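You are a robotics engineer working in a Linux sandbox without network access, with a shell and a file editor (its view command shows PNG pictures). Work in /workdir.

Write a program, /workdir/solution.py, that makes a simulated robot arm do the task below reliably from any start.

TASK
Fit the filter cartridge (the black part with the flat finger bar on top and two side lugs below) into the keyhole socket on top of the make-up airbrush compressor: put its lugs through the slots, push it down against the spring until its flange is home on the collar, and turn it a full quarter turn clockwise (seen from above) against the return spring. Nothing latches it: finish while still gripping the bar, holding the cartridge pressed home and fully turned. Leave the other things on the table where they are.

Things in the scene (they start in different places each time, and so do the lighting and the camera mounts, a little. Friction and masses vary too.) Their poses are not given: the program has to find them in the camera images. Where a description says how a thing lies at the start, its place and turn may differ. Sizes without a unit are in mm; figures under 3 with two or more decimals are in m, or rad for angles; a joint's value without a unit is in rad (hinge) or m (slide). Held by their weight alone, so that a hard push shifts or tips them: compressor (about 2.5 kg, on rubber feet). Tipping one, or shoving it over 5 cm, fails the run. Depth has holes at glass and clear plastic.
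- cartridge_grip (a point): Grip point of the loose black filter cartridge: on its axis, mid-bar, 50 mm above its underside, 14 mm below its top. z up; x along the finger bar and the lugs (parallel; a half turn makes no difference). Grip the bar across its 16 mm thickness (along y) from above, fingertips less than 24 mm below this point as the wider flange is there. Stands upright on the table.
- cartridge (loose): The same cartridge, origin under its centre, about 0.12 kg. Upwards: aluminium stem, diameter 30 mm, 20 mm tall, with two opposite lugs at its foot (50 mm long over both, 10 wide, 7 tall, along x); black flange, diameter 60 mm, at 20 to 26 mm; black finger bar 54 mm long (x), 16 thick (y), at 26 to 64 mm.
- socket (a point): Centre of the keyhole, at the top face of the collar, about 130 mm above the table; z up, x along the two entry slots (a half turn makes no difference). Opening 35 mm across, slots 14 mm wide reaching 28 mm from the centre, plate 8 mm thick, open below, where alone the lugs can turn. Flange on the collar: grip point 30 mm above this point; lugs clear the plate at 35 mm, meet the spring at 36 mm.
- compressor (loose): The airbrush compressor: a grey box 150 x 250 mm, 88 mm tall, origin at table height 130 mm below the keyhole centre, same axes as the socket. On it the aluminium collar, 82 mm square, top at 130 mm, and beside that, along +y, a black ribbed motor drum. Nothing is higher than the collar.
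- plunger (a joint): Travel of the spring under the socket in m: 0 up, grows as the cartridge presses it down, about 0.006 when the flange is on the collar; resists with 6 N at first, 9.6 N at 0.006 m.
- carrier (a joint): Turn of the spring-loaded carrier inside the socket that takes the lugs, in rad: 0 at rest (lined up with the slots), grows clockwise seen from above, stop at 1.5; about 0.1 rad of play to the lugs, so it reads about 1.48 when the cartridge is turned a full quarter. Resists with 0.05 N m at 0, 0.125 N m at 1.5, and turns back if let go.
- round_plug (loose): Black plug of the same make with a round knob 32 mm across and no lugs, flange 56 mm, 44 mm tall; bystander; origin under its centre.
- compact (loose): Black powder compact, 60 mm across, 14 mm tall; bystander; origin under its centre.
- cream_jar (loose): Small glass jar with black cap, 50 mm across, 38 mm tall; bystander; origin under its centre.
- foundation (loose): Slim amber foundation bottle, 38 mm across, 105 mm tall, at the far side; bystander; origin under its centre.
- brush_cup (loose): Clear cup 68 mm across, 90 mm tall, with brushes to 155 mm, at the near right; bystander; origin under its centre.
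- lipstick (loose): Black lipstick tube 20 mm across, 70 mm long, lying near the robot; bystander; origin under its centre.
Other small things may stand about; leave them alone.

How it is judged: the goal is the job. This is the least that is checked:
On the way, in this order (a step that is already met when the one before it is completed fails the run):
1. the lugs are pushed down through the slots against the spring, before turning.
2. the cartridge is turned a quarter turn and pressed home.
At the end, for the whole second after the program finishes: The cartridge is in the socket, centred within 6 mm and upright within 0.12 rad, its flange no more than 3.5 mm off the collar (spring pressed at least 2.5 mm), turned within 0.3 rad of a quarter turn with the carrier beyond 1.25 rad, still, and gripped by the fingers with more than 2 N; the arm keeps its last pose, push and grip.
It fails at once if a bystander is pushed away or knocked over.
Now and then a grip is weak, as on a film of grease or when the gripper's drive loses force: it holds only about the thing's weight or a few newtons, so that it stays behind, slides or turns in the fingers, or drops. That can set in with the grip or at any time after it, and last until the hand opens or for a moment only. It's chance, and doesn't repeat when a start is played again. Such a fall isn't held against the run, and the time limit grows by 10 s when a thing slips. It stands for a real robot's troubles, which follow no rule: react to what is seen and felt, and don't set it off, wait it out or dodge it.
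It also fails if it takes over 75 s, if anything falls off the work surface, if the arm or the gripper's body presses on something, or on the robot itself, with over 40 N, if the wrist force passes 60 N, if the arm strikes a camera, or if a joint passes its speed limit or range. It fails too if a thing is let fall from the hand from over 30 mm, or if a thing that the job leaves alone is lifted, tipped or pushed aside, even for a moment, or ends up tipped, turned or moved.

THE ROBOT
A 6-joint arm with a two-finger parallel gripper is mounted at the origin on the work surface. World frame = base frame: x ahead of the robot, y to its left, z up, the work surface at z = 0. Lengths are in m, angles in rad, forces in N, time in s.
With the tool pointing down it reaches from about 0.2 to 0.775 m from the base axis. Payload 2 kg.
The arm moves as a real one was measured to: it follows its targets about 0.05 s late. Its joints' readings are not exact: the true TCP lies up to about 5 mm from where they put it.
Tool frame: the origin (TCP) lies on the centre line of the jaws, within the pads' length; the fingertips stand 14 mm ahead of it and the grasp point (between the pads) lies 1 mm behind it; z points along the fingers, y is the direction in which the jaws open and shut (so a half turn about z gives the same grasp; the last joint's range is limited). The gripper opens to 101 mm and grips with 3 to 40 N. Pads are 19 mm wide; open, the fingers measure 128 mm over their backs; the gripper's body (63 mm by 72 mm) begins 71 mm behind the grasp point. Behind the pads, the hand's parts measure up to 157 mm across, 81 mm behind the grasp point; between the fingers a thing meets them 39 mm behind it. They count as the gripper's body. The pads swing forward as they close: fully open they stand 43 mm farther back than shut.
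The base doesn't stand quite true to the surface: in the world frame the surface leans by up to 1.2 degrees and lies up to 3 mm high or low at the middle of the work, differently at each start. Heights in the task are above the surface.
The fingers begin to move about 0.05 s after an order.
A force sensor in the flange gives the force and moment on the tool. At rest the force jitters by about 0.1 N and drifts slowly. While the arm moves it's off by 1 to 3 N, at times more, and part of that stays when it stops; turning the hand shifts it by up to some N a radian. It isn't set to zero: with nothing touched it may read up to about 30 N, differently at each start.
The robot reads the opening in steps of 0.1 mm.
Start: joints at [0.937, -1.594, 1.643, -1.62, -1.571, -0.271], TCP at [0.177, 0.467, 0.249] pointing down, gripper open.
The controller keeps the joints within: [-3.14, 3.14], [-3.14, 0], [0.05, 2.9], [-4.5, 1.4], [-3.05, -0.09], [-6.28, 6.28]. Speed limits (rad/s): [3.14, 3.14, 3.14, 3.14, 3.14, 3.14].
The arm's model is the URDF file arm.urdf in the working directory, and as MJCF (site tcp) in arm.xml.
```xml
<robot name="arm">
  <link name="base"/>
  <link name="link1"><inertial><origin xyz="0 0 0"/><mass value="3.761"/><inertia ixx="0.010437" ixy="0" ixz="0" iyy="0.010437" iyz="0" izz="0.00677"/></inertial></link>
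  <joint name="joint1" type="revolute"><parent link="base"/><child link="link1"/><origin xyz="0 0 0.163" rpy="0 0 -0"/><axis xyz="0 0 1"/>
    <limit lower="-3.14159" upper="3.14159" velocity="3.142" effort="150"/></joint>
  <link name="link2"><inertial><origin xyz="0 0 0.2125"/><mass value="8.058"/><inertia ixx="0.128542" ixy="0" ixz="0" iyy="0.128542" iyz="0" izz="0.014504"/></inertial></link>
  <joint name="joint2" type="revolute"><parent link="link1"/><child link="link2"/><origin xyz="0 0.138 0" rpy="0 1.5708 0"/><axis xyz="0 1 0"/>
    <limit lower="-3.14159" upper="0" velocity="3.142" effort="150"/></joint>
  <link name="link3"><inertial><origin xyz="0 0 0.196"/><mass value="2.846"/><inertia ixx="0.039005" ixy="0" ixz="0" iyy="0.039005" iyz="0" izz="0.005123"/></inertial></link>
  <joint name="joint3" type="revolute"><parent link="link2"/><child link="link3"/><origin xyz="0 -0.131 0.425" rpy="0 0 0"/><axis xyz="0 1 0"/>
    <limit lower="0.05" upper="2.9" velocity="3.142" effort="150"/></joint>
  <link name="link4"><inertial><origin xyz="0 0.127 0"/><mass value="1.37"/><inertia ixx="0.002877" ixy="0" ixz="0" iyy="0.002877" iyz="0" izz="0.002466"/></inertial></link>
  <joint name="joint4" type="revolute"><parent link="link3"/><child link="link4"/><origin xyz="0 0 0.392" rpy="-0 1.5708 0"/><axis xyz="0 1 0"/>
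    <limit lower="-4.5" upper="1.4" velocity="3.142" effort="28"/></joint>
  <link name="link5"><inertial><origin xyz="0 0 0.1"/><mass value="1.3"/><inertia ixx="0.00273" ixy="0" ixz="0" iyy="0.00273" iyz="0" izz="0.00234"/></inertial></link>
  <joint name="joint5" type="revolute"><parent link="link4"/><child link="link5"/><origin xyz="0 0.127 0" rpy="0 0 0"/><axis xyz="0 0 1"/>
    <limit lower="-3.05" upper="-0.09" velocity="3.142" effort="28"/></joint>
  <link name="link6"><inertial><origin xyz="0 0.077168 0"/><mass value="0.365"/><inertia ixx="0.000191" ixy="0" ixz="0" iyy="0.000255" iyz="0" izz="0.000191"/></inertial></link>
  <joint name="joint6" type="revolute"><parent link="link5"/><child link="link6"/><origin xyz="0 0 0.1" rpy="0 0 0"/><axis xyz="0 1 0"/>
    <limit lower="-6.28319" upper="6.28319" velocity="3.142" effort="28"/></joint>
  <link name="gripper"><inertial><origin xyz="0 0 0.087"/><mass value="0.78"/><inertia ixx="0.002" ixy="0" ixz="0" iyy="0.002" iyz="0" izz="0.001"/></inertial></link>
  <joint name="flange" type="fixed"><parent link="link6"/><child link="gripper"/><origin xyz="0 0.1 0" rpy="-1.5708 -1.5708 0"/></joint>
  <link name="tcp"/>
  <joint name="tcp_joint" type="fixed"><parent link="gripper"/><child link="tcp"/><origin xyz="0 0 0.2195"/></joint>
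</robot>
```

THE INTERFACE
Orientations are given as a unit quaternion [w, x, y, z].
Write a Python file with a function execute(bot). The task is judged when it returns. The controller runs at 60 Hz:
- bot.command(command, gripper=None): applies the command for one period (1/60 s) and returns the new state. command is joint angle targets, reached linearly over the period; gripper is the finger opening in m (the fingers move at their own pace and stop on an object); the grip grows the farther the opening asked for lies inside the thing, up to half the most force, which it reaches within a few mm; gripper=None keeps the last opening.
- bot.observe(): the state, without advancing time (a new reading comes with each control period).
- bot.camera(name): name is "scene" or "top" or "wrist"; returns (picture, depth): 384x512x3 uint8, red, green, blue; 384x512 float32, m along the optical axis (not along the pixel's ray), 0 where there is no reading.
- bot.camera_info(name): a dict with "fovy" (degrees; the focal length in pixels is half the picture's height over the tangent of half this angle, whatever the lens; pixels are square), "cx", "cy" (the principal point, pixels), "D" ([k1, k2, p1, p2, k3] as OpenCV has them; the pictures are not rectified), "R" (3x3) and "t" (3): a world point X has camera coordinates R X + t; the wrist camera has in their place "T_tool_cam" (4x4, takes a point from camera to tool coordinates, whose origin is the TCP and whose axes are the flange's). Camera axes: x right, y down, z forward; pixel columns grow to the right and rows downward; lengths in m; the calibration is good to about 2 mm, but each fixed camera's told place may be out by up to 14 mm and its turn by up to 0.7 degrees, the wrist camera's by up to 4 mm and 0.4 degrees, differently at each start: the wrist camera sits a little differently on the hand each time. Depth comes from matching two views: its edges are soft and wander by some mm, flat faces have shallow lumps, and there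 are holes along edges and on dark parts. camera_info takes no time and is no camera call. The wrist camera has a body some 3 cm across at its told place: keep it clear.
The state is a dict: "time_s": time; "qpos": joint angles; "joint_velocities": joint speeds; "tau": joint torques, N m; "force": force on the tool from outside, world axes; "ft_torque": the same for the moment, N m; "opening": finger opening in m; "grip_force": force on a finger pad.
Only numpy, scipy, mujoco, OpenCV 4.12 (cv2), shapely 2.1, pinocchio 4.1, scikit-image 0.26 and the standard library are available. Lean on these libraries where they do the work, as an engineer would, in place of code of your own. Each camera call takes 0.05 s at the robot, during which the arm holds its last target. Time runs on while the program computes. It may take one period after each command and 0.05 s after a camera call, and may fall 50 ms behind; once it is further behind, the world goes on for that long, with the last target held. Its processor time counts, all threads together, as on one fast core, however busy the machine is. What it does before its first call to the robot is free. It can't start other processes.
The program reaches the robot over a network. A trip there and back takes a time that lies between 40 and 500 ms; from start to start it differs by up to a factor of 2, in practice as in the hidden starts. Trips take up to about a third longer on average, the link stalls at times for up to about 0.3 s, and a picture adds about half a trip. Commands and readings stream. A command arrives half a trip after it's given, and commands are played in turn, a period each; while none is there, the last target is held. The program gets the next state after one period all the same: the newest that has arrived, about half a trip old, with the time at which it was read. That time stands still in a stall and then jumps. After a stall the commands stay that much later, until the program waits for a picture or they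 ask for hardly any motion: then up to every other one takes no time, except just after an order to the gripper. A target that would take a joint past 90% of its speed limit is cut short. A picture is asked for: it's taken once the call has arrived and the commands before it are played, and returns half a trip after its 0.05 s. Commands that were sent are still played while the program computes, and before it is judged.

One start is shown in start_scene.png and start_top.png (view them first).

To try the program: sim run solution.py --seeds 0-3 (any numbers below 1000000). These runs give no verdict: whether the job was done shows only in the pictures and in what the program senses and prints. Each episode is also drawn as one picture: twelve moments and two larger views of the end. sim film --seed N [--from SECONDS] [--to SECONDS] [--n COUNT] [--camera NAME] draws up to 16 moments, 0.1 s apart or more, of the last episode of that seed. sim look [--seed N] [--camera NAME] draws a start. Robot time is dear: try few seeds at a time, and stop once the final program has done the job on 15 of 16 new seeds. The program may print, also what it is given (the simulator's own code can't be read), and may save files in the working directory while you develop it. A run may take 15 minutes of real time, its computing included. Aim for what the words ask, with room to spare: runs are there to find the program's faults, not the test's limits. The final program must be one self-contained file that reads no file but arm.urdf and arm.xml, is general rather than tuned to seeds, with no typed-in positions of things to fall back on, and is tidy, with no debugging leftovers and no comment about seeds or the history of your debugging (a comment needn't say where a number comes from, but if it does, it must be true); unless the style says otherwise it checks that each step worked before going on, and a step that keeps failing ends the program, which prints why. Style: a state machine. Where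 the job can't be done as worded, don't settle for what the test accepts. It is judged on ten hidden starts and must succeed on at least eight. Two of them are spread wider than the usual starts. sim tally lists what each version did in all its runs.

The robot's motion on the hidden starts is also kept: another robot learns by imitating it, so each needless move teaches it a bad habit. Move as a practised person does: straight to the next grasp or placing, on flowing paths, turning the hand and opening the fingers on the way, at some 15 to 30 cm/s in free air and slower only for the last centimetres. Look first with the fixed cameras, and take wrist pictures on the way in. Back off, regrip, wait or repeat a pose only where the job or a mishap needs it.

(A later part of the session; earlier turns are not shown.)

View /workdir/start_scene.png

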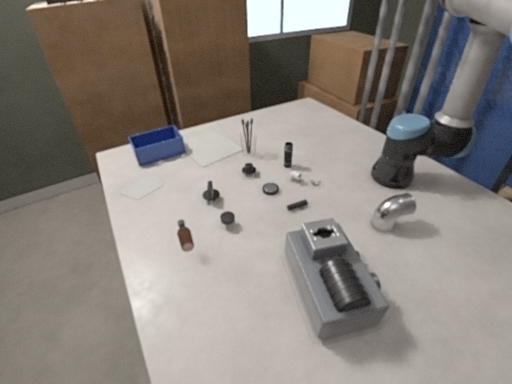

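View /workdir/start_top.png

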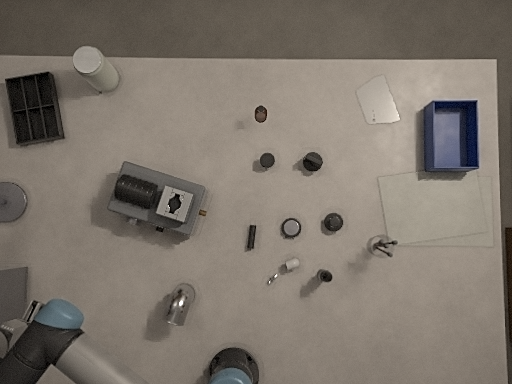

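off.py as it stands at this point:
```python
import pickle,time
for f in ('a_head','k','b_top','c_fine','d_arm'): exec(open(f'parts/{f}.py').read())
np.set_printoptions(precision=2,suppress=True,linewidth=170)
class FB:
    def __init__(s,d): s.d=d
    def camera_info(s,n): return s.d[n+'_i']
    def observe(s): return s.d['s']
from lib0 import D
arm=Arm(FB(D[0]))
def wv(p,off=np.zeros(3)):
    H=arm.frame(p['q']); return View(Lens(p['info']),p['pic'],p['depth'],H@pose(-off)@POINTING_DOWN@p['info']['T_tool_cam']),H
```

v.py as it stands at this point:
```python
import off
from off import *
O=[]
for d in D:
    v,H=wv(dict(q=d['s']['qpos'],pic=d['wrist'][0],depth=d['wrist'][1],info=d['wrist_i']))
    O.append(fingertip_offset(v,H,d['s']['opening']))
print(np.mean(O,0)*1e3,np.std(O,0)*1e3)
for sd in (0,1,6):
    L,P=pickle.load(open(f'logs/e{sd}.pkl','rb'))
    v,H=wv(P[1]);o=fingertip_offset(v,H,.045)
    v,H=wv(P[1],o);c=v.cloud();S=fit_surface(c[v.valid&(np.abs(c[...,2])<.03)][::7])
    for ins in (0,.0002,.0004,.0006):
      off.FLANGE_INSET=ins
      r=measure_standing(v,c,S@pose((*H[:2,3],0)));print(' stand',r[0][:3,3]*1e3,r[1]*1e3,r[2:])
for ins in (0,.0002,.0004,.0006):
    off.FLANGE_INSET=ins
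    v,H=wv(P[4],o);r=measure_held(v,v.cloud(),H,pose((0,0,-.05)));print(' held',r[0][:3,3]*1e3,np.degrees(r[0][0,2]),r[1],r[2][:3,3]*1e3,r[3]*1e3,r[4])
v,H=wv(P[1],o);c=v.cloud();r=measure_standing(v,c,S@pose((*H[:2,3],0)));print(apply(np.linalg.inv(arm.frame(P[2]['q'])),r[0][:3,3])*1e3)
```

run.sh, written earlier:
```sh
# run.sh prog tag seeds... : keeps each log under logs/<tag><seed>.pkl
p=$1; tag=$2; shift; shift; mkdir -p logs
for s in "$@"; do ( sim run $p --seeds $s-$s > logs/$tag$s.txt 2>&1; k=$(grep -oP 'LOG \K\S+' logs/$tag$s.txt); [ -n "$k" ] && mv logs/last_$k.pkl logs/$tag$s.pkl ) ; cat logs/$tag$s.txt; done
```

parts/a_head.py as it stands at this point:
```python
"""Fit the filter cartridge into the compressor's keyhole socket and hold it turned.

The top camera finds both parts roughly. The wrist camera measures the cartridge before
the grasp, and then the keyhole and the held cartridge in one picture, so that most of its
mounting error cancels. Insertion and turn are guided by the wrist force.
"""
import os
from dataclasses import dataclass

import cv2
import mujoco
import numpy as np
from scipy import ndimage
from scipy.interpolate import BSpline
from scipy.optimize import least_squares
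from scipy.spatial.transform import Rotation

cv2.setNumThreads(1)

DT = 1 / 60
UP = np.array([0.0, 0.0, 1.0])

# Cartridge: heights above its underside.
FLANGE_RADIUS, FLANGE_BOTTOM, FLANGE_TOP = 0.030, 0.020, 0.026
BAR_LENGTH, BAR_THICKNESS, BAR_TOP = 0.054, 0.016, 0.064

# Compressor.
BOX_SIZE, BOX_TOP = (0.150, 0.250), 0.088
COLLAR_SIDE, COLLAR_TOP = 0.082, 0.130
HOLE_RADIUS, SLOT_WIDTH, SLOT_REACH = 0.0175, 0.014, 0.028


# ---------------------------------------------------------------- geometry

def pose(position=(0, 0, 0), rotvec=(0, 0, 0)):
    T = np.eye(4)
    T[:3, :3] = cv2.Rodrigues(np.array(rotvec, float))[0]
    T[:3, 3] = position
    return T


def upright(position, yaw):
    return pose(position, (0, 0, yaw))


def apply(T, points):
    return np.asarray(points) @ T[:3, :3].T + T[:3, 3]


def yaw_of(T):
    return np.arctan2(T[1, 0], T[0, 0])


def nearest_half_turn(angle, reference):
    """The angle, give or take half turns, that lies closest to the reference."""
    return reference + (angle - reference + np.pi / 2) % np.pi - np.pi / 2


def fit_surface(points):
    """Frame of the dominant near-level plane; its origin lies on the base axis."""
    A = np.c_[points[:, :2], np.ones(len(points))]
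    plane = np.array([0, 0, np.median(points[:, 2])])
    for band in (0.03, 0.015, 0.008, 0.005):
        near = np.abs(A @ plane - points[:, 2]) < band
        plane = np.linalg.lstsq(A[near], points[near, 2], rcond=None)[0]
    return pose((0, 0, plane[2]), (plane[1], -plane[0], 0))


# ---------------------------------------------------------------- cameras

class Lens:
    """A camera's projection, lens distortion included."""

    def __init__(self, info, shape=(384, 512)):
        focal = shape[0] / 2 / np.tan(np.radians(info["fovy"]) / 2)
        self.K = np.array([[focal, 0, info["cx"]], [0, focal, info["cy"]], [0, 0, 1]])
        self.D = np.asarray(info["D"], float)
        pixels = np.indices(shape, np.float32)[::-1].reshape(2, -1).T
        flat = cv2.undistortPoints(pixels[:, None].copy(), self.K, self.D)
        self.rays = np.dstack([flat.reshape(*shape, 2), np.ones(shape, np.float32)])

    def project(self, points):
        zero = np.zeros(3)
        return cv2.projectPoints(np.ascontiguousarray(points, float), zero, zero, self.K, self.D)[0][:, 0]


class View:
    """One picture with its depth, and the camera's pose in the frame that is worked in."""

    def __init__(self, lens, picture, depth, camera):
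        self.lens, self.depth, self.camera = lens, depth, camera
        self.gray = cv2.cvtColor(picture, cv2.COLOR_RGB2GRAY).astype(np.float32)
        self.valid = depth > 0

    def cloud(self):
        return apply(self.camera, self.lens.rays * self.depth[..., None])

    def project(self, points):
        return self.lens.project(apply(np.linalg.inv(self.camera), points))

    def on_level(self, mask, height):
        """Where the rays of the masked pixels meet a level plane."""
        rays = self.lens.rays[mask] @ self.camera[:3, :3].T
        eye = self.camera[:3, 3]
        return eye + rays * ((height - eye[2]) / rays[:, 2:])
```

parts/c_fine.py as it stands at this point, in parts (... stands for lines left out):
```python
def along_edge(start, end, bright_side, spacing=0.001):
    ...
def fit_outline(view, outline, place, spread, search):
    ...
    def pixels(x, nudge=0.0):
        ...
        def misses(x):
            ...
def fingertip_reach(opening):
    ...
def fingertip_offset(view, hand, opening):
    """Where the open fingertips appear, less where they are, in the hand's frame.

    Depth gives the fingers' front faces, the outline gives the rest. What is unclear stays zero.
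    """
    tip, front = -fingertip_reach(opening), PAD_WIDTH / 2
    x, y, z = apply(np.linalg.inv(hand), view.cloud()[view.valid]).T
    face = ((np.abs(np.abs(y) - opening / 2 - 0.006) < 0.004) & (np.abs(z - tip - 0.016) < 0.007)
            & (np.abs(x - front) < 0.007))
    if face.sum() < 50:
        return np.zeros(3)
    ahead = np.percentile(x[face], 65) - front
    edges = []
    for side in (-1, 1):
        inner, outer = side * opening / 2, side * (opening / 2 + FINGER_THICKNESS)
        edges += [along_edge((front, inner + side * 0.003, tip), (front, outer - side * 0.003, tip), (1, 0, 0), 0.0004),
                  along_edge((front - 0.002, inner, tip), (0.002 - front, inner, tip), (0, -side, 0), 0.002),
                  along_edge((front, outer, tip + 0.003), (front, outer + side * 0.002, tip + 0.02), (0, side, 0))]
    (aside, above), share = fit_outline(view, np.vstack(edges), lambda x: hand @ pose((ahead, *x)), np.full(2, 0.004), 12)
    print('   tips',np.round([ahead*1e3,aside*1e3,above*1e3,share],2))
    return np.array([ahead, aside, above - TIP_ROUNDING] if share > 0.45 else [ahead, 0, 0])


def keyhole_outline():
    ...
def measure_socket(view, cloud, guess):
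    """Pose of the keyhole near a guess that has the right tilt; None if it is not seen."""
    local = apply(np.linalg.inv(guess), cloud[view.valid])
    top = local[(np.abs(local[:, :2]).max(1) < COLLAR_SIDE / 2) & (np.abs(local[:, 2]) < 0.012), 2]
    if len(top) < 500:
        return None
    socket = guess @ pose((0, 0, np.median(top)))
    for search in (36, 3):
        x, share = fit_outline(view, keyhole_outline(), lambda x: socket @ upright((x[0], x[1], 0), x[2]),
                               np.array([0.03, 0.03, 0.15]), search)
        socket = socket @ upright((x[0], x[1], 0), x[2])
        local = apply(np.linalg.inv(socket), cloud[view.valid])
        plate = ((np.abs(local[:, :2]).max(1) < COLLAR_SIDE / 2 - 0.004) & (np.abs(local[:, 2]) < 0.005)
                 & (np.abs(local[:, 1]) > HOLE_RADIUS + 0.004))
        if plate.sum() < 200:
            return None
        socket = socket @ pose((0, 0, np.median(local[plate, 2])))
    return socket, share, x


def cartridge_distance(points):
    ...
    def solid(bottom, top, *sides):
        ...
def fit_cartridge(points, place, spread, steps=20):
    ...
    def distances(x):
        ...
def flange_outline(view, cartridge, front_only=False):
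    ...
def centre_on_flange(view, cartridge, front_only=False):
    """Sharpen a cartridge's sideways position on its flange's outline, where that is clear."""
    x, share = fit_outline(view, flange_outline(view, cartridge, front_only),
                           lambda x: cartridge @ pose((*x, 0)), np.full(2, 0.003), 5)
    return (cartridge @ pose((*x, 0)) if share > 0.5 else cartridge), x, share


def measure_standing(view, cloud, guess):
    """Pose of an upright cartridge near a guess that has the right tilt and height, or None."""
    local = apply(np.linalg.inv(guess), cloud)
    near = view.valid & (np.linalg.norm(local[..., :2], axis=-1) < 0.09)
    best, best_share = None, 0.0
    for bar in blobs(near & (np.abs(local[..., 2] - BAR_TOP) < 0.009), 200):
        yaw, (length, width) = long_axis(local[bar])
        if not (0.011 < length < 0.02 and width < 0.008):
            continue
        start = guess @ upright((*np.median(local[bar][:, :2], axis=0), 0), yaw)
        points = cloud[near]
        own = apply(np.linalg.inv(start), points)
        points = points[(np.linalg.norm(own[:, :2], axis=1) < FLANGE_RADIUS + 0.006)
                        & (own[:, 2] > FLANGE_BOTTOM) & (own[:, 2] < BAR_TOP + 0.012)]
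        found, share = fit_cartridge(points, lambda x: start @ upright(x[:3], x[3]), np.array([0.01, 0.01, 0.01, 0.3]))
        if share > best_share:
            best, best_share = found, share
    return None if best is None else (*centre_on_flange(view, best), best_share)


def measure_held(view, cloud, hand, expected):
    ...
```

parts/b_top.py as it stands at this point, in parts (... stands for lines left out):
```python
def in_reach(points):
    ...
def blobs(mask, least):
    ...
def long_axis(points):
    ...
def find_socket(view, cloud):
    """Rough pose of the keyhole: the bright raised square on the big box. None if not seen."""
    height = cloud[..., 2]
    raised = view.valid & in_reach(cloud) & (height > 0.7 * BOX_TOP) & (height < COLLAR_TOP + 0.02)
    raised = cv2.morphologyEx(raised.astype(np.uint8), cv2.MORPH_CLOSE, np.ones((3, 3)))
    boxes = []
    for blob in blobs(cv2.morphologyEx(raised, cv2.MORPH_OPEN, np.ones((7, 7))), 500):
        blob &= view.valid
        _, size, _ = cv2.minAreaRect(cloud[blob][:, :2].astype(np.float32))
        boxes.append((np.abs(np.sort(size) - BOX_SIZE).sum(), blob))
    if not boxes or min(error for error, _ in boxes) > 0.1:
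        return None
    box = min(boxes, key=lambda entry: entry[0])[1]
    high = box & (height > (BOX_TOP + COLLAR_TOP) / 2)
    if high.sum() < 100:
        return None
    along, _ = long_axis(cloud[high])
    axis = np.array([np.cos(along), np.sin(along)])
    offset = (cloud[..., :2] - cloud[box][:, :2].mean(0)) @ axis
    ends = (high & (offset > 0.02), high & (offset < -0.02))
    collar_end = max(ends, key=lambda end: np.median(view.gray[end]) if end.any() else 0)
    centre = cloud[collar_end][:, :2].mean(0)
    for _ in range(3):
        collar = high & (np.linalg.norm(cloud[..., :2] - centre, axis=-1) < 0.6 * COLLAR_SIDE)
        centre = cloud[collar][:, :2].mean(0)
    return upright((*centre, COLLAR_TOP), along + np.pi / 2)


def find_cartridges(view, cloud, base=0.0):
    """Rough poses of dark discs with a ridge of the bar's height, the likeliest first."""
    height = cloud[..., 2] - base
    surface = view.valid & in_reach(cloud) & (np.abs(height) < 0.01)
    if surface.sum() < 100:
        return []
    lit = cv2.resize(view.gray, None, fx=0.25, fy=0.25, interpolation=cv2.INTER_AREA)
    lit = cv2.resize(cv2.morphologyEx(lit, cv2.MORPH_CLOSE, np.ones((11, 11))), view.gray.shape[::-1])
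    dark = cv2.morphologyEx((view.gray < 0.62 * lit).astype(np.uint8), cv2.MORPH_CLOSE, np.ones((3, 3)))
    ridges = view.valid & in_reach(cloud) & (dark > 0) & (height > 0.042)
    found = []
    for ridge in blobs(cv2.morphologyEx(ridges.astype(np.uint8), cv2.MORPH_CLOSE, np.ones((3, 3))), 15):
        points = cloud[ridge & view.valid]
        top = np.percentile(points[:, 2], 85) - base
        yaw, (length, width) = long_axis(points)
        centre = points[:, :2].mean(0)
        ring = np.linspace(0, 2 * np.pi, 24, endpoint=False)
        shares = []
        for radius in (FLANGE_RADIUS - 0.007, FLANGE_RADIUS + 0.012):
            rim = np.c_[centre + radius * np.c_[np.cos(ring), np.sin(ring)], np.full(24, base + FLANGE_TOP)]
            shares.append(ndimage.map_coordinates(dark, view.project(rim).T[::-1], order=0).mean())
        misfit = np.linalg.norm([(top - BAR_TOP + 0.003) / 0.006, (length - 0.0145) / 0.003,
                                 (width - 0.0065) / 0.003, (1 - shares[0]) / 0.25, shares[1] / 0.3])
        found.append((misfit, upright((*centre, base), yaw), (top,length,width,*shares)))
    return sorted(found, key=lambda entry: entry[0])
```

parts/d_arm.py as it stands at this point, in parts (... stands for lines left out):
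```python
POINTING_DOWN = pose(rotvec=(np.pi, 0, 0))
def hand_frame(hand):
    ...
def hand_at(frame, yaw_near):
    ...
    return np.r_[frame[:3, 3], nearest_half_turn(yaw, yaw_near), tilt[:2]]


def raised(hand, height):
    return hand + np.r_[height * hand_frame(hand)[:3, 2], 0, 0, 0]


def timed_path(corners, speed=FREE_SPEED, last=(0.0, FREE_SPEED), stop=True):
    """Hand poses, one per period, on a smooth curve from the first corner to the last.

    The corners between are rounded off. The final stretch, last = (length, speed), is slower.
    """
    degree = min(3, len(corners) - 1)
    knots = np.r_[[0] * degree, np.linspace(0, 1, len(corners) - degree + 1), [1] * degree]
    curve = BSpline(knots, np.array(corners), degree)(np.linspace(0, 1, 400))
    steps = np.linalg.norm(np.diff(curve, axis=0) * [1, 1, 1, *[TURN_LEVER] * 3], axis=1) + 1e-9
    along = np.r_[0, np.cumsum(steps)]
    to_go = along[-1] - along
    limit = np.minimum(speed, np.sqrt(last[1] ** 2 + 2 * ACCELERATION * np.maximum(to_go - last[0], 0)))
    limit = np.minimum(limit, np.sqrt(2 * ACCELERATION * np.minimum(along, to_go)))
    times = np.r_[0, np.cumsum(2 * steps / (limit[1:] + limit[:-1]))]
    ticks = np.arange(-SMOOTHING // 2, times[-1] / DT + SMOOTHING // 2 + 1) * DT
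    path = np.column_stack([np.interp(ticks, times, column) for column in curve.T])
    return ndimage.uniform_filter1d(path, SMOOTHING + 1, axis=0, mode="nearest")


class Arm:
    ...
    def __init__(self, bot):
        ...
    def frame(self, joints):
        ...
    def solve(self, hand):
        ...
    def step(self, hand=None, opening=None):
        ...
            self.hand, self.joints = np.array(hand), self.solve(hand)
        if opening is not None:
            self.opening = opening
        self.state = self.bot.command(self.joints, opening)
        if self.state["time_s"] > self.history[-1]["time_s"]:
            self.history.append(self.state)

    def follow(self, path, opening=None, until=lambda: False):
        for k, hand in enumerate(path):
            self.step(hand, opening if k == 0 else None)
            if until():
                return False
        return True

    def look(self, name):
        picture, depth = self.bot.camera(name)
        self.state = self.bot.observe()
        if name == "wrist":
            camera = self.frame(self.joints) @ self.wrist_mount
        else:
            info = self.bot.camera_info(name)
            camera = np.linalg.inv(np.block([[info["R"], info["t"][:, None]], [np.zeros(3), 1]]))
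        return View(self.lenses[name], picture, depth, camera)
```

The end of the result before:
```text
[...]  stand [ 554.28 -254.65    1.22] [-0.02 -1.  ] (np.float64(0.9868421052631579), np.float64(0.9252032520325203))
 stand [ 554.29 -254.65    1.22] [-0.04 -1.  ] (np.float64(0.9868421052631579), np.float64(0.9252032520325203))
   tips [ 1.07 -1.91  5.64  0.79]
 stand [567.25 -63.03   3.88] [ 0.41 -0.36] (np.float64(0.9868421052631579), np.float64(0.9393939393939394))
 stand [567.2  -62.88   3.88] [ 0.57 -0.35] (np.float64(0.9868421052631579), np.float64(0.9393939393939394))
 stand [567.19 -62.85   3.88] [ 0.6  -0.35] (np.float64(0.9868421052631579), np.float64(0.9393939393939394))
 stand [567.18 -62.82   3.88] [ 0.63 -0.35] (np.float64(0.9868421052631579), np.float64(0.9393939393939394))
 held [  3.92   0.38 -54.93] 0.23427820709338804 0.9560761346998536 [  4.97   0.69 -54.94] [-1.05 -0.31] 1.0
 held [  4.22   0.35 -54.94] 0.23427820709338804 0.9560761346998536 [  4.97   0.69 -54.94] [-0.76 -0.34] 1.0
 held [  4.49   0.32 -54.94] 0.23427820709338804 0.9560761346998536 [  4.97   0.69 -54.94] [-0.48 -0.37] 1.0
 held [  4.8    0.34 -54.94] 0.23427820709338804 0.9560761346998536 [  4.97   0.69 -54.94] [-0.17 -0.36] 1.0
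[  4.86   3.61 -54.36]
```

```bash
cd /workdir; python - <<'E'
s=open('parts/a_head.py').read()
s=s.replace("from dataclasses import dataclass\n","").replace("import os\n","from collections import Counter\n")
s=s.replace("BAR_LENGTH, BAR_THICKNESS, BAR_TOP = 0.054, 0.016, 0.064\n","""BAR_LENGTH, BAR_THICKNESS, BAR_TOP = 0.054, 0.016, 0.064
STEM_RADIUS, LUG_SIZE = 0.015, (0.050, 0.010, 0.007)
""")
s=s.replace("0.0175, 0.014, 0.028\n","""0.0175, 0.014, 0.028
SPRING_DEPTH, HOME_DEPTH = 0.014, 0.020    # of the cartridge's underside below the collar's top

# Gripper.
FINGERTIP, PAD_WIDTH, FINGER_THICKNESS = 0.014, 0.019, 0.011
FINGER_LINK, FINGER_SHUT_SINE = 0.055, 0.059    # the arc on which the pads swing
OPEN, SHUT = 0.038, 0.0
TIP_GAP = 0.003                                 # fingertips above the flange when gripping
FIRM_GRIP = 12.0

# Outlines as the wrist camera shows them.
GLARE = 0.35                                    # pixels by which bright areas spill into dark ones
FLANGE_INSET, TIP_ROUNDING = 0.0005, 0.002      # rounded edges

# Motion.
FREE_SPEED, ACCELERATION = 0.30, 0.7
TURN_LEVER = 0.17                               # path length that one radian of turn counts as
SMOOTHING = 8                                   # periods
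ENTRY_SPEED, PRESS_SPEED = 0.012, 0.005
PRESS_FORCE = 14.0                              # the spring alone takes 9.6 N
""")
open('parts/a_head.py','w').write(s)
s=open('parts/c_fine.py').read()
s=s.replace("    print('   tips',np.round([ahead*1e3,aside*1e3,above*1e3,share],2))\n","")
s=s.replace("    return socket, share, x\n","    return socket if share > 0.6 else None\n")
s=s.replace("    return (cartridge @ pose((*x, 0)) if share > 0.5 else cartridge), x, share","    return cartridge @ pose((*x, 0)) if share > 0.6 else cartridge")
a=s.index('def measure_standing')
s=s[:a]+'''def measure_standing(view, cloud, floor):
    """Pose of a cartridge that stands on the floor frame's plane, or None."""
    local = apply(np.linalg.inv(floor), cloud)
    best, best_share = None, 0.8
    for bar in blobs(view.valid & (np.abs(local[..., 2] - BAR_TOP) < 0.009), 200):
        yaw, (length, width) = long_axis(local[bar])
        if not (0.011 < length < 0.02 and width < 0.008):
            continue
        start = floor @ upright((*np.median(local[bar][:, :2], axis=0), 0), yaw)
        own = apply(np.linalg.inv(start), cloud)
        near = (view.valid & (np.hypot(own[..., 0], own[..., 1]) < FLANGE_RADIUS + 0.004)
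                & (own[..., 2] > FLANGE_BOTTOM) & (own[..., 2] < BAR_TOP + 0.012))
        if near.sum() < 1.7 * bar.sum():
            continue
        found, share = fit_cartridge(cloud[near], lambda x: start @ upright(x[:3], x[3]),
                                     np.array([0.01, 0.01, 0.01, 0.3]))
        if share > best_share:
            best, best_share = found, share
    return None if best is None else centre_on_flange(view, best)


def measure_held(view, cloud, hand, expected):
    """The cartridge's frame in the hand's, or None; it can have slid and swung between the pads."""
    local = apply(np.linalg.inv(hand), cloud[view.valid])
    x, y, z = np.abs(local[:, 0]), np.abs(local[:, 1]), local[:, 2]
    finger = (y > BAR_THICKNESS / 2 - 0.002) & ((x < PAD_WIDTH / 2 + 0.005) | (z > 0.0))
    points = local[(x < 0.05) & (y < FLANGE_RADIUS) & (z > -0.055) & (z < 0.03) & ~finger]
    if len(points) < 300:
        return None
    top = np.percentile(points[np.abs(points[:, 1]) < BAR_THICKNESS / 2, 2], 70)
    start = pose((expected[0, 3], 0, top - BAR_TOP))
    held, share = fit_cartridge(points, lambda x: pose(x[:3], (0, x[3], 0)) @ start,
                                np.array([0.01, 0.002, 0.01, 0.2]))
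    if share < 0.7:
        return None
    return np.linalg.inv(hand) @ centre_on_flange(view, hand @ held, front_only=True)

'''
open('parts/c_fine.py','w').write(s)
s=open('parts/b_top.py').read()
s=s.replace("(view.gray < 0.62 * lit)","(view.gray < 0.68 * lit)")
s=s.replace("def find_cartridges(view, cloud, base=0.0):","def find_cartridges(view, cloud):").replace("cloud[..., 2] - base","cloud[..., 2]")
s=s.replace("""    surface = view.valid & in_reach(cloud) & (np.abs(height) < 0.01)
    if surface.sum() < 100:
        return []
""","")
a=s.index("    found = []\n")
s=s[:a]+'''    low = (view.valid & (height < 0.02)).astype(np.uint8)
    ring = np.exp(1j * np.linspace(0, 2 * np.pi, 24, endpoint=False))

    def share_around(mask, centre, radius, level):
        rim = np.c_[centre[0] + radius * ring.real, centre[1] + radius * ring.imag, np.full(len(ring), level)]
        return ndimage.map_coordinates(mask.astype(float), view.project(rim).T[::-1], order=0).mean()

    found = []
    for ridge in blobs(cv2.morphologyEx(ridges.astype(np.uint8), cv2.MORPH_CLOSE, np.ones((3, 3))), 15):
        points = cloud[ridge & view.valid]
        centre = points[:, :2].mean(0)
        yaw, (length, width) = long_axis(points)
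        misfit = np.linalg.norm([
            (np.percentile(points[:, 2], 85) - 0.9 * BAR_TOP) / 0.006,
            (length - 0.013) / 0.0025,
            (width - 0.005) / 0.002,
            (1 - share_around(dark, centre, FLANGE_RADIUS - 0.009, FLANGE_TOP)) / 0.2,
            share_around(dark, centre, FLANGE_RADIUS + 0.014, FLANGE_TOP) / 0.4,
            (1 - share_around(low, centre, FLANGE_RADIUS + 0.022, 0.0)) / 0.2])
        found.append((misfit, upright((*centre, 0), yaw)))
    return [guess for misfit, guess in sorted(found, key=lambda entry: entry[0]) if misfit < 4.5]

'''
open('parts/b_top.py','w').write(s)

s=open('parts/d_arm.py').read()
s=s.replace(", stop=True):","):")
a=s.index("    def follow(");b=s.index("    def look(")
s=s[:a]+'''    def follow(self, path, opening=None, until=lambda: False):
        """Follow a path; brake along it and return False once until() holds."""
        for k, hand in enumerate(path):
            self.step(hand, opening if k == 0 else None)
            if until():
                for at in k + np.cumsum(np.linspace(0.9, 0, 2 * SMOOTHING)):
                    self.step([np.interp(at, np.arange(len(path)), column) for column in path.T])
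                return False
        return True

    def wait(self, seconds, until=lambda: False):
        """Hold still for at most this long; True as soon as until() holds."""
        for _ in range(round(seconds / DT)):
            self.step()
            if until():
                return True
        return False

    def recent(self, key, count=4):
        return np.mean([state[key] for state in self.history[-count:]], axis=0)

    def arrived(self):
        """Whether the readings, which come late, have caught up with the last command."""
        return np.abs(self.state["qpos"] - self.joints).max() < 0.004

'''+s[b:]
s=s.replace('''        picture, depth = self.bot.camera(name)
        self.state = self.bot.observe()
''','''        picture, depth = self.bot.camera(name)
        self.step()
''')
open('parts/d_arm.py','w').write(s)
E
cat > parts/e_job.py <<'E'

# ---------------------------------------------------------------- the job

class GiveUp(Exception):
    pass


class Job:
    """The state machine: each state is a method that acts, checks and returns the next state."""

    def __init__(self, bot):
        self.arm = Arm(bot)
        self.start = self.arm.hand.copy()
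        self.setbacks = Counter()
        self.calibrated = False
        self.floor = np.eye(4)      # the work surface
        self.guesses = []           # places to look for the cartridge
        self.cartridge = None       # where it was picked up
        self.held = None            # its frame in the hand's
        self.socket = None
        self.socket_is_rough = True
        self.tare = np.zeros(3)

    def run(self):
        state = self.survey
        try:
            while state is not None:
                print(f"{self.arm.state['time_s']:5.1f} s  {state.__name__}")
                state = state()
        except GiveUp as reason:
            print(f"Giving up: {reason}.")

    def setback(self, reason, allowed=3):
        self.setbacks[reason] += 1
        if self.setbacks[reason] > allowed:
            raise GiveUp(f"{reason}, {self.setbacks[reason]} times")
        print(f"         {reason}")

    # ------------------------------------------------------------ what is felt

    def empty(self):
        return self.arm.state["opening"] < BAR_THICKNESS - 0.004

    def firm(self):
        return self.arm.recent("grip_force") > FIRM_GRIP and abs(self.arm.state["opening"] - BAR_THICKNESS) < 0.002

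    def push(self):
        """Force with which the hand presses down."""
        return (self.arm.recent("force", 3) - self.tare) @ self.floor[:3, 2]

    def depth(self, joints=None):
        """How far the held cartridge's underside is below the collar's top."""
        hand = self.arm.frame(self.arm.state["qpos"] if joints is None else joints)
        return -(np.linalg.inv(self.socket) @ hand @ self.held)[2, 3]

    def in_socket(self, depth, turn=0.0):
        """The hand pose that holds the cartridge at this depth, turned clockwise."""
        frame = self.socket @ upright((0, 0, -depth), -turn) @ np.linalg.inv(self.held)
        return hand_at(frame, self.arm.hand[3])

    def look_from_wrist(self):
        arm = self.arm
        arm.wait(0.05)
        view = arm.look("wrist")
        hand = hand_frame(arm.hand)
        if not self.calibrated:
            offset = fingertip_offset(view, hand, arm.opening)
            print('   offset', offset * 1e3)  #DBG
            arm.wrist_mount = pose(-offset) @ arm.wrist_mount
            view.camera = hand @ arm.wrist_mount
            self.calibrated = True
        cloud = view.cloud()
        table = cloud[view.valid & (np.abs(cloud[..., 2]) < 0.03)]
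        if len(table) > 20000:
            self.floor = fit_surface(table[::15])
        return view, cloud

    def level_with_floor(self, frame, height):
        """The frame's place and yaw, upright on the work surface at this height."""
        local = apply(np.linalg.inv(self.floor), frame[:3, 3])
        return self.floor @ upright((*local[:2], height), yaw_of(frame))

    # ------------------------------------------------------------ states

    def survey(self):
        """Find the socket and the cartridge with the top camera."""
        view = self.arm.look("top")
        cloud = view.cloud()
        view.camera = np.linalg.inv(fit_surface(cloud[view.valid & in_reach(cloud)][::7])) @ view.camera
        cloud = view.cloud()
        if self.socket is None:
            self.socket = find_socket(view, cloud)
        self.guesses = find_cartridges(view, cloud)
        if self.socket is None or not self.guesses:
            self.setback("the top camera does not show both parts")
            return self.survey
        return self.approach

    def approach(self):
        """Fly to a viewpoint over the likeliest place, opening the fingers, and measure the cartridge."""
        arm, guess = self.arm, self.guesses.pop(0)
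        slots = nearest_half_turn(yaw_of(self.socket), arm.hand[3])
        goal = raised(hand_at(guess, (arm.hand[3] + slots) / 2), 0.17)
        goal[:2] -= 0.02 * hand_frame(goal)[:2, 0]
        between = 0.3 * arm.hand + 0.7 * goal
        between[2] = max(arm.hand[2], goal[2])
        arm.follow(timed_path([arm.hand, between, goal]), OPEN)
        view, cloud = self.look_from_wrist()
        self.cartridge = measure_standing(view, cloud, self.floor)
        if self.cartridge is None:
            self.setback("no standing cartridge under the hand")
            return self.approach if self.guesses else self.survey
        error = self.cartridge[:2, 3] - guess[:2, 3]
        print('   cart', self.cartridge[:3,3]*1e3, error*1e3, np.degrees(nearest_half_turn(yaw_of(self.cartridge)-yaw_of(guess),0)))  #DBG
        if self.socket_is_rough and np.linalg.norm(error) < 0.045:
            self.socket[:2, 3] += error    # the top camera is off by much the same at both parts
        self.socket_is_rough = False
        return self.reach

    def reach(self):
        """Bring the open fingers down astride the bar."""
        arm = self.arm
        grip_height = FLANGE_TOP + TIP_GAP + fingertip_reach(BAR_THICKNESS)
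        self.held = pose((0, 0, -grip_height))
        goal = raised(hand_at(self.cartridge, arm.hand[3]), grip_height)
        self.tare = arm.recent("force")
        path = timed_path([arm.hand, raised(goal, 0.08), raised(goal, 0.06), raised(goal, 0.04), goal], last=(0.015, 0.07))
        if not arm.follow(path, until=lambda: self.push() > 10):
            self.setback("the fingers hit something on the way down")
            return self.back_off
        return self.grip

    def close(self):
        """Close on the bar; a weak hold is opened and taken again."""
        arm = self.arm
        while True:
            arm.step(opening=SHUT)
            if arm.wait(1.2, until=lambda: self.firm() or self.empty()):
                return self.firm()
            self.setback("the grip is weak", allowed=5)
            self.release()

    def release(self):
        self.arm.step(opening=BAR_THICKNESS + 0.012)
        self.arm.wait(1.0, until=lambda: self.arm.state["opening"] > BAR_THICKNESS + 0.006)

    def grip(self):
        if not self.close():
            self.setback("the fingers closed on nothing")
            return self.back_off
        return self.carry

    def back_off(self):
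        """Rise clear with open fingers, to look again."""
        arm = self.arm
        arm.follow(timed_path([arm.hand, raised(arm.hand, max(0.17 - arm.hand[2], 0.02))]), OPEN)
        self.guesses = [self.cartridge]
        return self.approach

    def socket_viewpoint(self):
        """Just short of the socket, where the held cartridge does not hide the keyhole."""
        above = self.in_socket(-0.05)
        frame = hand_frame(above)
        came_from = apply(np.linalg.inv(frame), self.cartridge[:3, 3])
        back = np.clip(0.05 * came_from[0] / np.linalg.norm(came_from[:2]), -0.03, -0.005)
        above[:3] = apply(frame, (back, np.copysign(0.048, came_from[1]), 0))
        return above

    def carry(self):
        """Lift the cartridge and swing it over to the socket."""
        arm = self.arm
        self.socket = self.level_with_floor(self.socket, COLLAR_TOP)
        goal = self.socket_viewpoint()
        between = 0.8 * arm.hand + 0.2 * goal
        between[2] = goal[2]
        if not arm.follow(timed_path([arm.hand, raised(arm.hand, 0.12), between, goal]), until=self.empty):
            return self.lost
        return self.align

    def lost(self):
        """The cartridge has left the fingers: look for it where that happened."""
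        arm = self.arm
        self.setback("the cartridge slipped out of the fingers", allowed=4)
        last = next(state for state in reversed(arm.history) if state["opening"] > BAR_THICKNESS - 0.002)
        print('   lost at', (arm.frame(last["qpos"])@self.held)[:3,3]*1e3)  #DBG
        self.guesses = [self.level_with_floor(arm.frame(last["qpos"]), 0.0)]
        return self.approach

    def align(self):
        """Measure the keyhole and the held cartridge in one picture."""
        view, cloud = self.look_from_wrist()
        if self.empty():
            return self.lost
        guess = self.level_with_floor(self.socket, COLLAR_TOP)
        socket = measure_socket(view, cloud, guess)
        held = measure_held(view, cloud, hand_frame(self.arm.hand), self.held)
        if socket is None or held is None:
            self.setback("the keyhole is not seen" if socket is None else "the held cartridge is not seen")
            return self.align
        print('   socket', socket[:3,3]*1e3, (socket-guess)[:3,3]*1e3, np.degrees(yaw_of(socket)-yaw_of(guess)), 'held', held[:3,3]*1e3, np.degrees(held[0,2]))  #DBG
        self.socket, self.held = socket, held
        return self.insert

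    def insert(self):
        """Over the keyhole and down through the slots as far as the spring, feeling for the collar."""
        arm = self.arm
        bottom = HOME_DEPTH - 0.002
        corners = [arm.hand] + [self.in_socket(depth) for depth in (-0.04, -0.022, -0.012, 0.0, bottom)]
        self.tare = arm.recent("force")
        for hand in timed_path(corners, last=(bottom + 0.005, ENTRY_SPEED)):
            for _ in range(60):
                ahead = self.depth(arm.joints)
                if ahead < 0.001 or ahead - self.depth() < 0.006:
                    break
                arm.step()
            arm.step(hand)
            if self.empty():
                return self.lost
            if self.depth() < -0.003:
                self.tare = arm.recent("force", 6)
            elif self.push() > (6 if self.depth() < SPRING_DEPTH - 0.004 else PRESS_FORCE):
                break
        if self.depth() < SPRING_DEPTH - 0.004 and self.push() > 6:
            self.setback("the lugs stopped on the collar")
            return self.withdraw
        return self.press

    def withdraw(self):
        """Lift off the collar and back to the viewpoint."""
        arm = self.arm
        corners = [arm.hand, self.in_socket(-0.015), self.in_socket(-0.04), self.socket_viewpoint()]
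        return self.align if arm.follow(timed_path(corners), until=self.empty) else self.lost

    def press(self):
        """Push on until the flange bears on the collar."""
        arm = self.arm
        depth = self.depth(arm.joints)
        while self.push() < 12:
            depth += PRESS_SPEED * DT
            if depth > HOME_DEPTH + 0.01:
                raise GiveUp("no stop")
            arm.step(self.in_socket(depth))
        print('   home', depth*1e3, self.depth()*1e3)  #DBG
        arm.wait(1.0)
        self.home = depth
        return self.turn

    def turn(self):
        arm = self.arm
        for turn in timed_path([np.zeros(6), np.r_[0, 0, 0, np.pi / 2, 0, 0]], speed=0.2)[:, 3]:
            arm.step(self.in_socket(self.home, turn))
        arm.wait(0.7)
        return None


def execute(bot):
    np.set_printoptions(precision=1, suppress=True)  #DBG
    Job(bot).run()
E
cat > mk.sh <<'E'
cd /workdir; cat parts/a_head.py parts/b_top.py parts/c_fine.py parts/d_arm.py parts/e_job.py > full.py
cat full.py parts/log.py > dev.py; grep -v '#DBG' full.py > solution.py
E
sed -i "s/'k',//" off.py
cat > tr.py <<'E'
import sys
from off import *
L,P=pickle.load(open(f'logs/{sys.argv[1]}.pkl','rb'));t0=float(sys.argv[2]);t1=float(sys.argv[3]);st=int(sys.argv[4]) if len(sys.argv)>4 else 5
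f0=None
for q,g,s in L[::st]:
    if t0<=s['time_s']<=t1:
        if f0 is None:f0=s['force'];m0=s['ft_torque']
        A=arm.frame(q);B=arm.frame(s['qpos'])
        print('%5.2f cmdz %.2f'%(s['time_s'],A[2,3]*1e3),B[:3,3]*1e3,'yaw %.1f'%np.degrees(yaw_of(B)),'F',s['force']-f0,'M',s['ft_torque']-m0,'op %.1f g %.1f'%(s['opening']*1e3,s['grip_force']))
E
cat > v.py <<'E'
from off import *
import off
src=open('parts/b_top.py').read().replace("    return [guess for","    print(np.sort([m for m,_ in found])[:3],end=' ')\n    return [guess for");exec(src)
for d in D:
    i=d['top_i'];L=Lens(i);T=np.eye(4);T[:3,:3]=i['R'];T[:3,3]=i['t']
    v=View(L,*d['top'],np.linalg.inv(T));c=v.cloud();S=fit_surface(c[v.valid&in_reach(c)][::7])
    v.camera=np.linalg.inv(S)@v.camera;c=v.cloud()
    print(find_cartridges(v,c)[0][:2,3])
E
python v.py; bash mk.sh; bash run.sh dev.py f 1 2; python tr.py f1 8 20
```

```text
[0.8  3.23 4.03] [ 0.48 -0.22]
[1.05 2.7  3.93] [ 0.54 -0.23]
[0.56 4.11 4.39] [ 0.59 -0.13]
[1.32 4.16 4.59] [ 0.41 -0.25]
[0.71 4.45 4.73] [ 0.61 -0.2 ]
[1.01 2.72 5.82] [ 0.54 -0.34]
[0.65 6.16 6.66] [ 0.57 -0.07]
[0.77 4.32 6.73] [ 0.42 -0.25]
[0.61 3.06 6.49] [ 0.44 -0.26]
[0.6  6.   7.23] [ 0.52 -0.17]
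[1.26 3.5  3.9 ] [ 0.38 -0.35]
[1.7  4.22 5.91] [ 0.36 -0.27]
seed 1: ran (17.45 s, 0.16 s of it while the program computed)
  peaks (forces smoothed over 0.04 s; joint_speed as a share of its limit): {'wrist_N': 28.75, 'joint_speed': 0.37}
  printed:
      0.0 s  survey
      0.3 s  approach
       offset [-0.8  1.9  1.2]
       cart [ 554.6 -255.1    2.3] [ 15.6 -25.1] 10.12641639812599
      4.2 s  reach
      5.4 s  grip
      6.0 s  carry
      8.0 s  align
       socket [541.3 118.7 132.5] [0.  1.8 0.3] -1.881844030732223 held [ -0.4   0.4 -42.3] 0.4801778779605286
      8.5 s  insert
     11.4 s  press
       home 23.076224535480414 20.4352250430199
     13.4 s  turn
    LOG 1.032
seed 1 drawn, picture: /workdir/pics/film_16_1.png
1 run
seed 2: ran (17.47 s, 0.25 s of it while the program computed)
  peaks (forces smoothed over 0.04 s; joint_speed as a share of its limit): {'wrist_N': 40.06, 'joint_speed': 0.37}
  printed:
      0.0 s  survey
      0.3 s  approach
       offset [-1.8 -1.4  1. ]
       cart [ 583.4 -131.1    1.1] [-6.6 -4.7] -1.8307282149021833
      4.1 s  reach
      5.3 s  grip
      6.0 s  carry
      7.8 s  align
       socket [614.9 121.7 135.5] [-4.7 -1.1 -0.1] -1.379977493102818 held [ -0.8   0.1 -42.6] 0.10386983700814967
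      8.3 s  insert
     11.2 s  press
       home 23.99999999999998 20.781886724345824
     13.4 s  turn
    LOG -0.301
seed 2 drawn, picture: /workdir/pics/film_17_2.png
1 run
 8.04 cmdz 224.09 [545.91  42.82 223.87] yaw 23.6 F [0. 0. 0.] M [0. 0. 0.] op 15.6 g 17.5
 8.66 cmdz 224.07 [545.23  65.01 223.97] yaw 26.5 F [ 1.11 -1.49  0.65] M [-0.14 -0.    0.01] op 15.6 g 17.5
 8.74 cmdz 223.82 [545.23  65.   223.97] yaw 26.5 F [ 1.19 -1.47  0.73] M [-0.16  0.    0.01] op 15.6 g 17.5
 8.82 cmdz 222.88 [545.23  65.   223.97] yaw 26.5 F [ 1.1  -1.47  0.77] M [-0.14  0.02 -0.01] op 15.6 g 17.5
 8.92 cmdz 220.84 [545.23  65.02 223.97] yaw 26.5 F [ 0.97 -1.5   0.6 ] M [-0.17  0.   -0.  ] op 15.6 g 17.5
 9.01 cmdz 216.99 [545.19  65.77 223.84] yaw 26.5 F [ 1.02 -1.14  0.18] M [-0.11  0.01  0.  ] op 15.6 g 17.5
 9.10 cmdz 209.41 [545.02  68.96 223.28] yaw 26.4 F [ 1.34 -0.74  0.33] M [ 0.05 -0.   -0.  ] op 15.6 g 17.5
 9.18 cmdz 197.76 [544.74  74.17 222.28] yaw 26.2 F [ 1.86 -2.13  0.96] M [-0.32 -0.02 -0.  ] op 15.6 g 17.5
 9.25 cmdz 187.30 [544.17  84.04 220.17] yaw 25.8 F [ 2.05 -1.72  1.51] M [-0.3 -0.  -0. ] op 15.6 g 17.5
 9.34 cmdz 181.53 [543.23  96.76 216.63] yaw 25.4 F [ 0.91 -5.16  1.89] M [-0.75 -0.01  0.03] op 15.6 g 17.5
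 9.43 cmdz 179.39 [542.67 110.84 209.51] yaw 24.9 F [1.23 0.51 2.36] M [ 0.12 -0.02 -0.01] op 15.6 g 17.5
 9.48 cmdz 178.36 [542.18 116.61 202.83] yaw 24.8 F [1.1  1.07 0.78] M [ 0.18 -0.   -0.01] op 15.6 g 17.5
 9.57 cmdz 177.36 [541.58 119.31 190.98] yaw 24.7 F [ 1.4  -0.08  0.7 ] M [-0.08 -0.01  0.  ] op 15.6 g 17.5
 9.66 cmdz 176.36 [541.34 119.11 182.45] yaw 24.7 F [ 1.28 -1.4   0.24] M [-0.15 -0.03  0.02] op 15.6 g 17.5
 9.77 cmdz 175.36 [541.44 119.   179.09] yaw 24.6 F [ 1.19 -0.74  1.31] M [-0.13 -0.02  0.01] op 15.6 g 17.5
 9.85 cmdz 174.36 [541.51 118.99 178.17] yaw 24.6 F [ 0.79 -0.89  1.27] M [-0.13 -0.02  0.  ] op 15.6 g 17.5
 9.93 cmdz 173.36 [541.52 118.98 177.23] yaw 24.6 F [ 1.07 -0.64  0.84] M [-0.14 -0.02  0.01] op 15.6 g 17.5
10.02 cmdz 172.36 [541.51 118.98 176.24] yaw 24.6 F [ 0.98 -0.66  0.57] M [-0.13 -0.01  0.02] op 15.6 g 17.5
10.10 cmdz 171.36 [541.49 118.98 175.24] yaw 24.6 F [ 1.4  -0.9   0.79] M [-0.13 -0.02  0.02] op 15.6 g 17.5
10.18 cmdz 170.36 [541.48 118.99 174.34] yaw 24.6 F [ 1.45 -0.8   1.33] M [-0.13 -0.03  0.  ] op 15.6 g 17.5
10.24 cmdz 169.36 [541.48 118.98 173.54] yaw 24.6 F [ 1.49 -1.02  1.2 ] M [-0.14 -0.01 -0.  ] op 15.6 g 17.5
10.34 cmdz 168.36 [541.46 118.98 172.34] yaw 24.6 F [ 1.7  -1.12  0.97] M [-0.13 -0.02 -0.  ] op 15.6 g 17.5
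10.43 cmdz 167.36 [541.44 118.99 171.24] yaw 24.6 F [ 1.44 -0.88  1.51] M [-0.14 -0.03  0.02] op 15.6 g 17.5
10.52 cmdz 166.36 [541.43 118.99 170.25] yaw 24.6 F [ 1.67 -1.05  1.13] M [-0.14 -0.02  0.02] op 15.6 g 17.5
10.59 cmdz 165.36 [541.42 118.99 169.34] yaw 24.6 F [ 1.58 -0.7   0.8 ] M [-0.14 -0.02  0.01] op 15.6 g 17.5
10.67 cmdz 164.36 [541.41 118.99 168.44] yaw 24.6 F [ 1.29 -0.72  1.  ] M [-0.14 -0.01  0.03] op 15.6 g 17.5
10.70 cmdz 163.36 [541.4  118.99 168.04] yaw 24.6 F [ 1.36 -0.9   1.08] M [-0.13 -0.01  0.02] op 15.6 g 17.5
10.84 cmdz 162.36 [541.38 118.99 166.34] yaw 24.6 F [ 1.36 -0.66  1.12] M [-0.15 -0.03  0.  ] op 15.6 g 17.5
10.92 cmdz 161.36 [541.37 118.99 165.44] yaw 24.6 F [ 1.72 -0.61  0.94] M [-0.13 -0.01  0.01] op 15.6 g 17.5
11.02 cmdz 160.36 [541.36 119.   164.24] yaw 24.6 F [ 1.47 -0.74  0.97] M [-0.13 -0.03  0.01] op 15.6 g 17.5
11.10 cmdz 159.36 [541.34 118.99 163.24] yaw 24.6 F [ 1.35 -0.7   0.97] M [-0.15 -0.02  0.01] op 15.6 g 17.5
11.18 cmdz 158.36 [541.33 119.   162.34] yaw 24.6 F [ 1.36 -0.91  0.97] M [-0.14 -0.02  0.01] op 15.6 g 17.5
11.26 cmdz 157.46 [541.32 119.   161.34] yaw 24.6 F [ 1.49 -0.91  0.98] M [-0.15 -0.02  0.01] op 15.6 g 17.5
11.33 cmdz 156.98 [541.37 118.99 160.52] yaw 24.6 F [ 0.6  -0.85  5.88] M [-0.15  0.17 -0.01] op 15.6 g 18.2
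11.41 cmdz 156.82 [541.53 118.99 159.94] yaw 24.6 F [ 0.92 -1.05  5.91] M [-0.14  0.19  0.02] op 15.6 g 18.2
11.49 cmdz 156.41 [541.55 119.   159.03] yaw 24.6 F [ 0.76 -1.27  6.7 ] M [-0.14  0.22 -0.01] op 15.6 g 18.3
11.54 cmdz 155.99 [541.56 119.   158.47] yaw 24.6 F [ 0.32 -1.22  7.27] M [-0.14  0.24  0.  ] op 15.6 g 18.4
11.65 cmdz 155.57 [541.55 119.   157.54] yaw 24.6 F [ 0.53 -1.25  7.49] M [-0.15  0.26  0.02] op 15.6 g 18.4
11.74 cmdz 155.16 [541.57 119.   157.29] yaw 24.6 F [ 0.68 -1.23  7.88] M [-0.14  0.27  0.01] op 15.6 g 18.5
11.80 cmdz 154.74 [541.59 119.   157.07] yaw 24.6 F [ 0.34 -1.21  7.8 ] M [-0.14  0.29  0.01] op 15.6 g 18.5
11.88 cmdz 154.32 [541.58 119.   156.66] yaw 24.6 F [ 0.2  -1.19  8.14] M [-0.14  0.29  0.01] op 15.6 g 18.5
12.01 cmdz 153.91 [541.58 118.99 156.05] yaw 24.6 F [ 0.53 -1.68  8.5 ] M [-0.16  0.35  0.01] op 15.6 g 18.6
12.10 cmdz 153.49 [541.58 118.99 155.62] yaw 24.6 F [ 0.37 -1.22  8.53] M [-0.15  0.37  0.  ] op 15.6 g 18.6
12.18 cmdz 153.07 [541.59 118.99 155.26] yaw 24.6 F [ 0.12 -1.39  8.97] M [-0.15  0.32  0.  ] op 15.6 g 18.7
12.26 cmdz 152.66 [541.61 118.99 154.87] yaw 24.6 F [ 0.18 -0.94  9.45] M [-0.17  0.34 -0.01] op 15.6 g 18.7
12.32 cmdz 152.24 [541.62 118.99 154.57] yaw 24.6 F [ 0.07 -1.46 11.57] M [-0.18  0.43 -0.  ] op 15.6 g 19.0
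12.41 cmdz 151.82 [541.78 118.99 154.45] yaw 24.6 F [-0.8  -1.56 15.03] M [-0.14  0.57  0.01] op 15.6 g 19.5
12.51 cmdz 151.82 [541.98 118.99 154.33] yaw 24.6 F [-1.37 -1.43 19.78] M [-0.13  0.76  0.01] op 15.6 g 20.1
12.58 cmdz 151.82 [542.13 118.99 154.24] yaw 24.6 F [-1.66 -1.31 22.87] M [-0.1   0.91  0.02] op 15.6 g 20.5
12.67 cmdz 151.82 [542.3  118.99 154.15] yaw 24.6 F [-2.31 -1.37 27.27] M [-0.09  1.1   0.03] op 15.6 g 21.1
12.75 cmdz 151.82 [542.45 118.98 154.07] yaw 24.6 F [-3.39 -1.57 30.79] M [-0.13  1.44  0.04] op 15.6 g 21.6
12.85 cmdz 151.82 [542.44 118.98 154.08] yaw 24.6 F [-2.79 -1.25 29.59] M [-0.13  1.33  0.03] op 15.6 g 21.4
12.90 cmdz 151.82 [542.44 118.98 154.08] yaw 24.6 F [-2.82 -1.3  29.42] M [-0.13  1.3   0.04] op 15.6 g 21.4
13.02 cmdz 151.82 [542.44 118.98 154.08] yaw 24.6 F [-2.86 -1.56 29.27] M [-0.15  1.3   0.04] op 15.6 g 21.4
13.07 cmdz 151.82 [542.44 118.98 154.08] yaw 24.6 F [-2.83 -1.54 29.42] M [-0.14  1.31  0.03] op 15.6 g 21.4
13.18 cmdz 151.82 [542.44 118.98 154.08] yaw 24.6 F [-2.92 -1.48 29.21] M [-0.15  1.3   0.06] op 15.6 g 21.4
13.27 cmdz 151.82 [542.44 118.98 154.08] yaw 24.6 F [-2.89 -1.27 29.27] M [-0.14  1.31  0.04] op 15.6 g 21.4
13.33 cmdz 151.82 [542.44 118.98 154.08] yaw 24.6 F [-2.97 -1.38 29.42] M [-0.14  1.31  0.04] op 15.6 g 21.4
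13.43 cmdz 151.82 [542.44 118.97 154.08] yaw 24.6 F [-2.91 -1.31 29.41] M [-0.13  1.3   0.04] op 15.6 g 21.4
13.51 cmdz 151.82 [542.44 118.98 154.08] yaw 24.6 F [-3.02 -1.38 29.58] M [-0.16  1.3   0.04] op 15.6 g 21.4
13.59 cmdz 151.82 [542.44 118.98 154.08] yaw 24.6 F [-2.72 -1.56 29.57] M [-0.14  1.31  0.04] op 15.6 g 21.4
13.68 cmdz 151.82 [542.44 118.97 154.08] yaw 24.6 F [-3.01 -1.53 29.43] M [-0.14  1.3   0.04] op 15.6 g 21.4
13.77 cmdz 151.82 [542.44 118.97 154.08] yaw 24.6 F [-2.48 -1.4  29.02] M [-0.14  1.24  0.08] op 15.6 g 21.4
13.84 cmdz 151.82 [542.53 118.99 154.09] yaw 24.1 F [-0.94 -1.04 27.23] M [-0.03  0.75  0.09] op 15.6 g 21.3
13.90 cmdz 151.82 [542.64 119.   154.09] yaw 23.0 F [ 0.16 -0.69 26.74] M [0.04 0.36 0.09] op 15.6 g 21.2
13.95 cmdz 151.82 [542.71 119.02 154.09] yaw 21.4 F [ 0.13 -0.39 26.24] M [0.06 0.13 0.08] op 15.6 g 21.1
14.03 cmdz 151.82 [542.78 119.1  154.09] yaw 17.9 F [ 0.28 -0.43 25.97] M [0.22 0.11 0.12] op 15.6 g 21.2
14.13 cmdz 151.82 [542.83 119.04 154.09] yaw 11.2 F [ 0.02 -0.96 26.35] M [-0.14  0.08  0.13] op 15.6 g 21.2
14.19 cmdz 151.82 [542.86 118.99 154.08] yaw 7.3 F [ 0.92 -1.77 27.96] M [-0.29  0.08  0.13] op 15.6 g 21.2
14.34 cmdz 151.82 [542.93 118.84 154.09] yaw -2.3 F [-2.09 -2.02 27.31] M [-0.71  0.17  0.14] op 15.6 g 21.3
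14.43 cmdz 151.82 [542.96 118.75 154.08] yaw -7.9 F [-1.86 -2.15 26.42] M [-0.93  0.27  0.16] op 15.6 g 21.3
14.51 cmdz 151.82 [542.99 118.65 154.09] yaw -13.5 F [-3.07 -1.61 26.14] M [-1.17  0.39  0.18] op 15.6 g 21.4
14.60 cmdz 151.82 [543.   118.55 154.09] yaw -19.7 F [-3.18 -2.08 26.82] M [-1.41  0.58  0.18] op 15.6 g 21.4
14.68 cmdz 151.82 [543.   118.46 154.08] yaw -25.3 F [-4.44 -2.95 27.76] M [-1.61  0.75  0.2 ] op 15.6 g 21.5
14.76 cmdz 151.82 [543.   118.38 154.08] yaw -30.4 F [-4.89 -2.5  27.92] M [-1.77  0.95  0.21] op 15.6 g 21.6
14.85 cmdz 151.82 [543.   118.3  154.09] yaw -36.5 F [-6.2  -2.37 29.56] M [-1.88  1.13  0.23] op 15.6 g 21.6
14.91 cmdz 151.82 [543.   118.26 154.09] yaw -40.5 F [-6.64 -2.69 29.45] M [-1.97  1.24  0.23] op 15.6 g 21.7
14.97 cmdz 151.82 [543.01 118.21 154.09] yaw -45.0 F [-6.7  -2.78 29.3 ] M [-2.04  1.38  0.23] op 15.6 g 21.7
15.08 cmdz 151.82 [543.   118.13 154.08] yaw -52.3 F [-7.15 -2.66 29.67] M [-2.13  1.5   0.24] op 15.6 g 21.7
15.17 cmdz 151.82 [542.99 118.09 154.07] yaw -57.5 F [-8.23 -1.86 29.23] M [-2.11  1.68  0.25] op 15.6 g 21.8
15.23 cmdz 151.82 [542.98 118.09 154.07] yaw -60.9 F [-8.69 -0.69 29.1 ] M [-2.02  1.78  0.26] op 15.6 g 21.8
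15.30 cmdz 151.82 [542.97 118.11 154.07] yaw -63.4 F [-8.72 -0.01 29.28] M [-1.97  1.76  0.24] op 15.6 g 21.9
15.43 cmdz 151.82 [542.97 118.14 154.07] yaw -65.2 F [-8.08 -0.53 30.08] M [-1.91  1.81  0.25] op 15.6 g 21.8
15.50 cmdz 151.82 [542.97 118.14 154.06] yaw -65.4 F [-8.13 -0.43 29.66] M [-1.91  1.81  0.25] op 15.6 g 21.8
15.53 cmdz 151.82 [542.97 118.15 154.06] yaw -65.4 F [-8.22 -0.32 29.66] M [-1.92  1.81  0.27] op 15.6 g 21.8
15.65 cmdz 151.82 [542.97 118.14 154.06] yaw -65.4 F [-8.15 -0.39 29.68] M [-1.92  1.8   0.26] op 15.6 g 21.8
15.77 cmdz 151.82 [542.97 118.14 154.06] yaw -65.4 F [-8.07 -0.3  29.78] M [-1.9   1.81  0.27] op 15.6 g 21.8
15.84 cmdz 151.82 [542.97 118.14 154.06] yaw -65.4 F [-8.21 -0.46 29.75] M [-1.92  1.81  0.26] op 15.6 g 21.8
```

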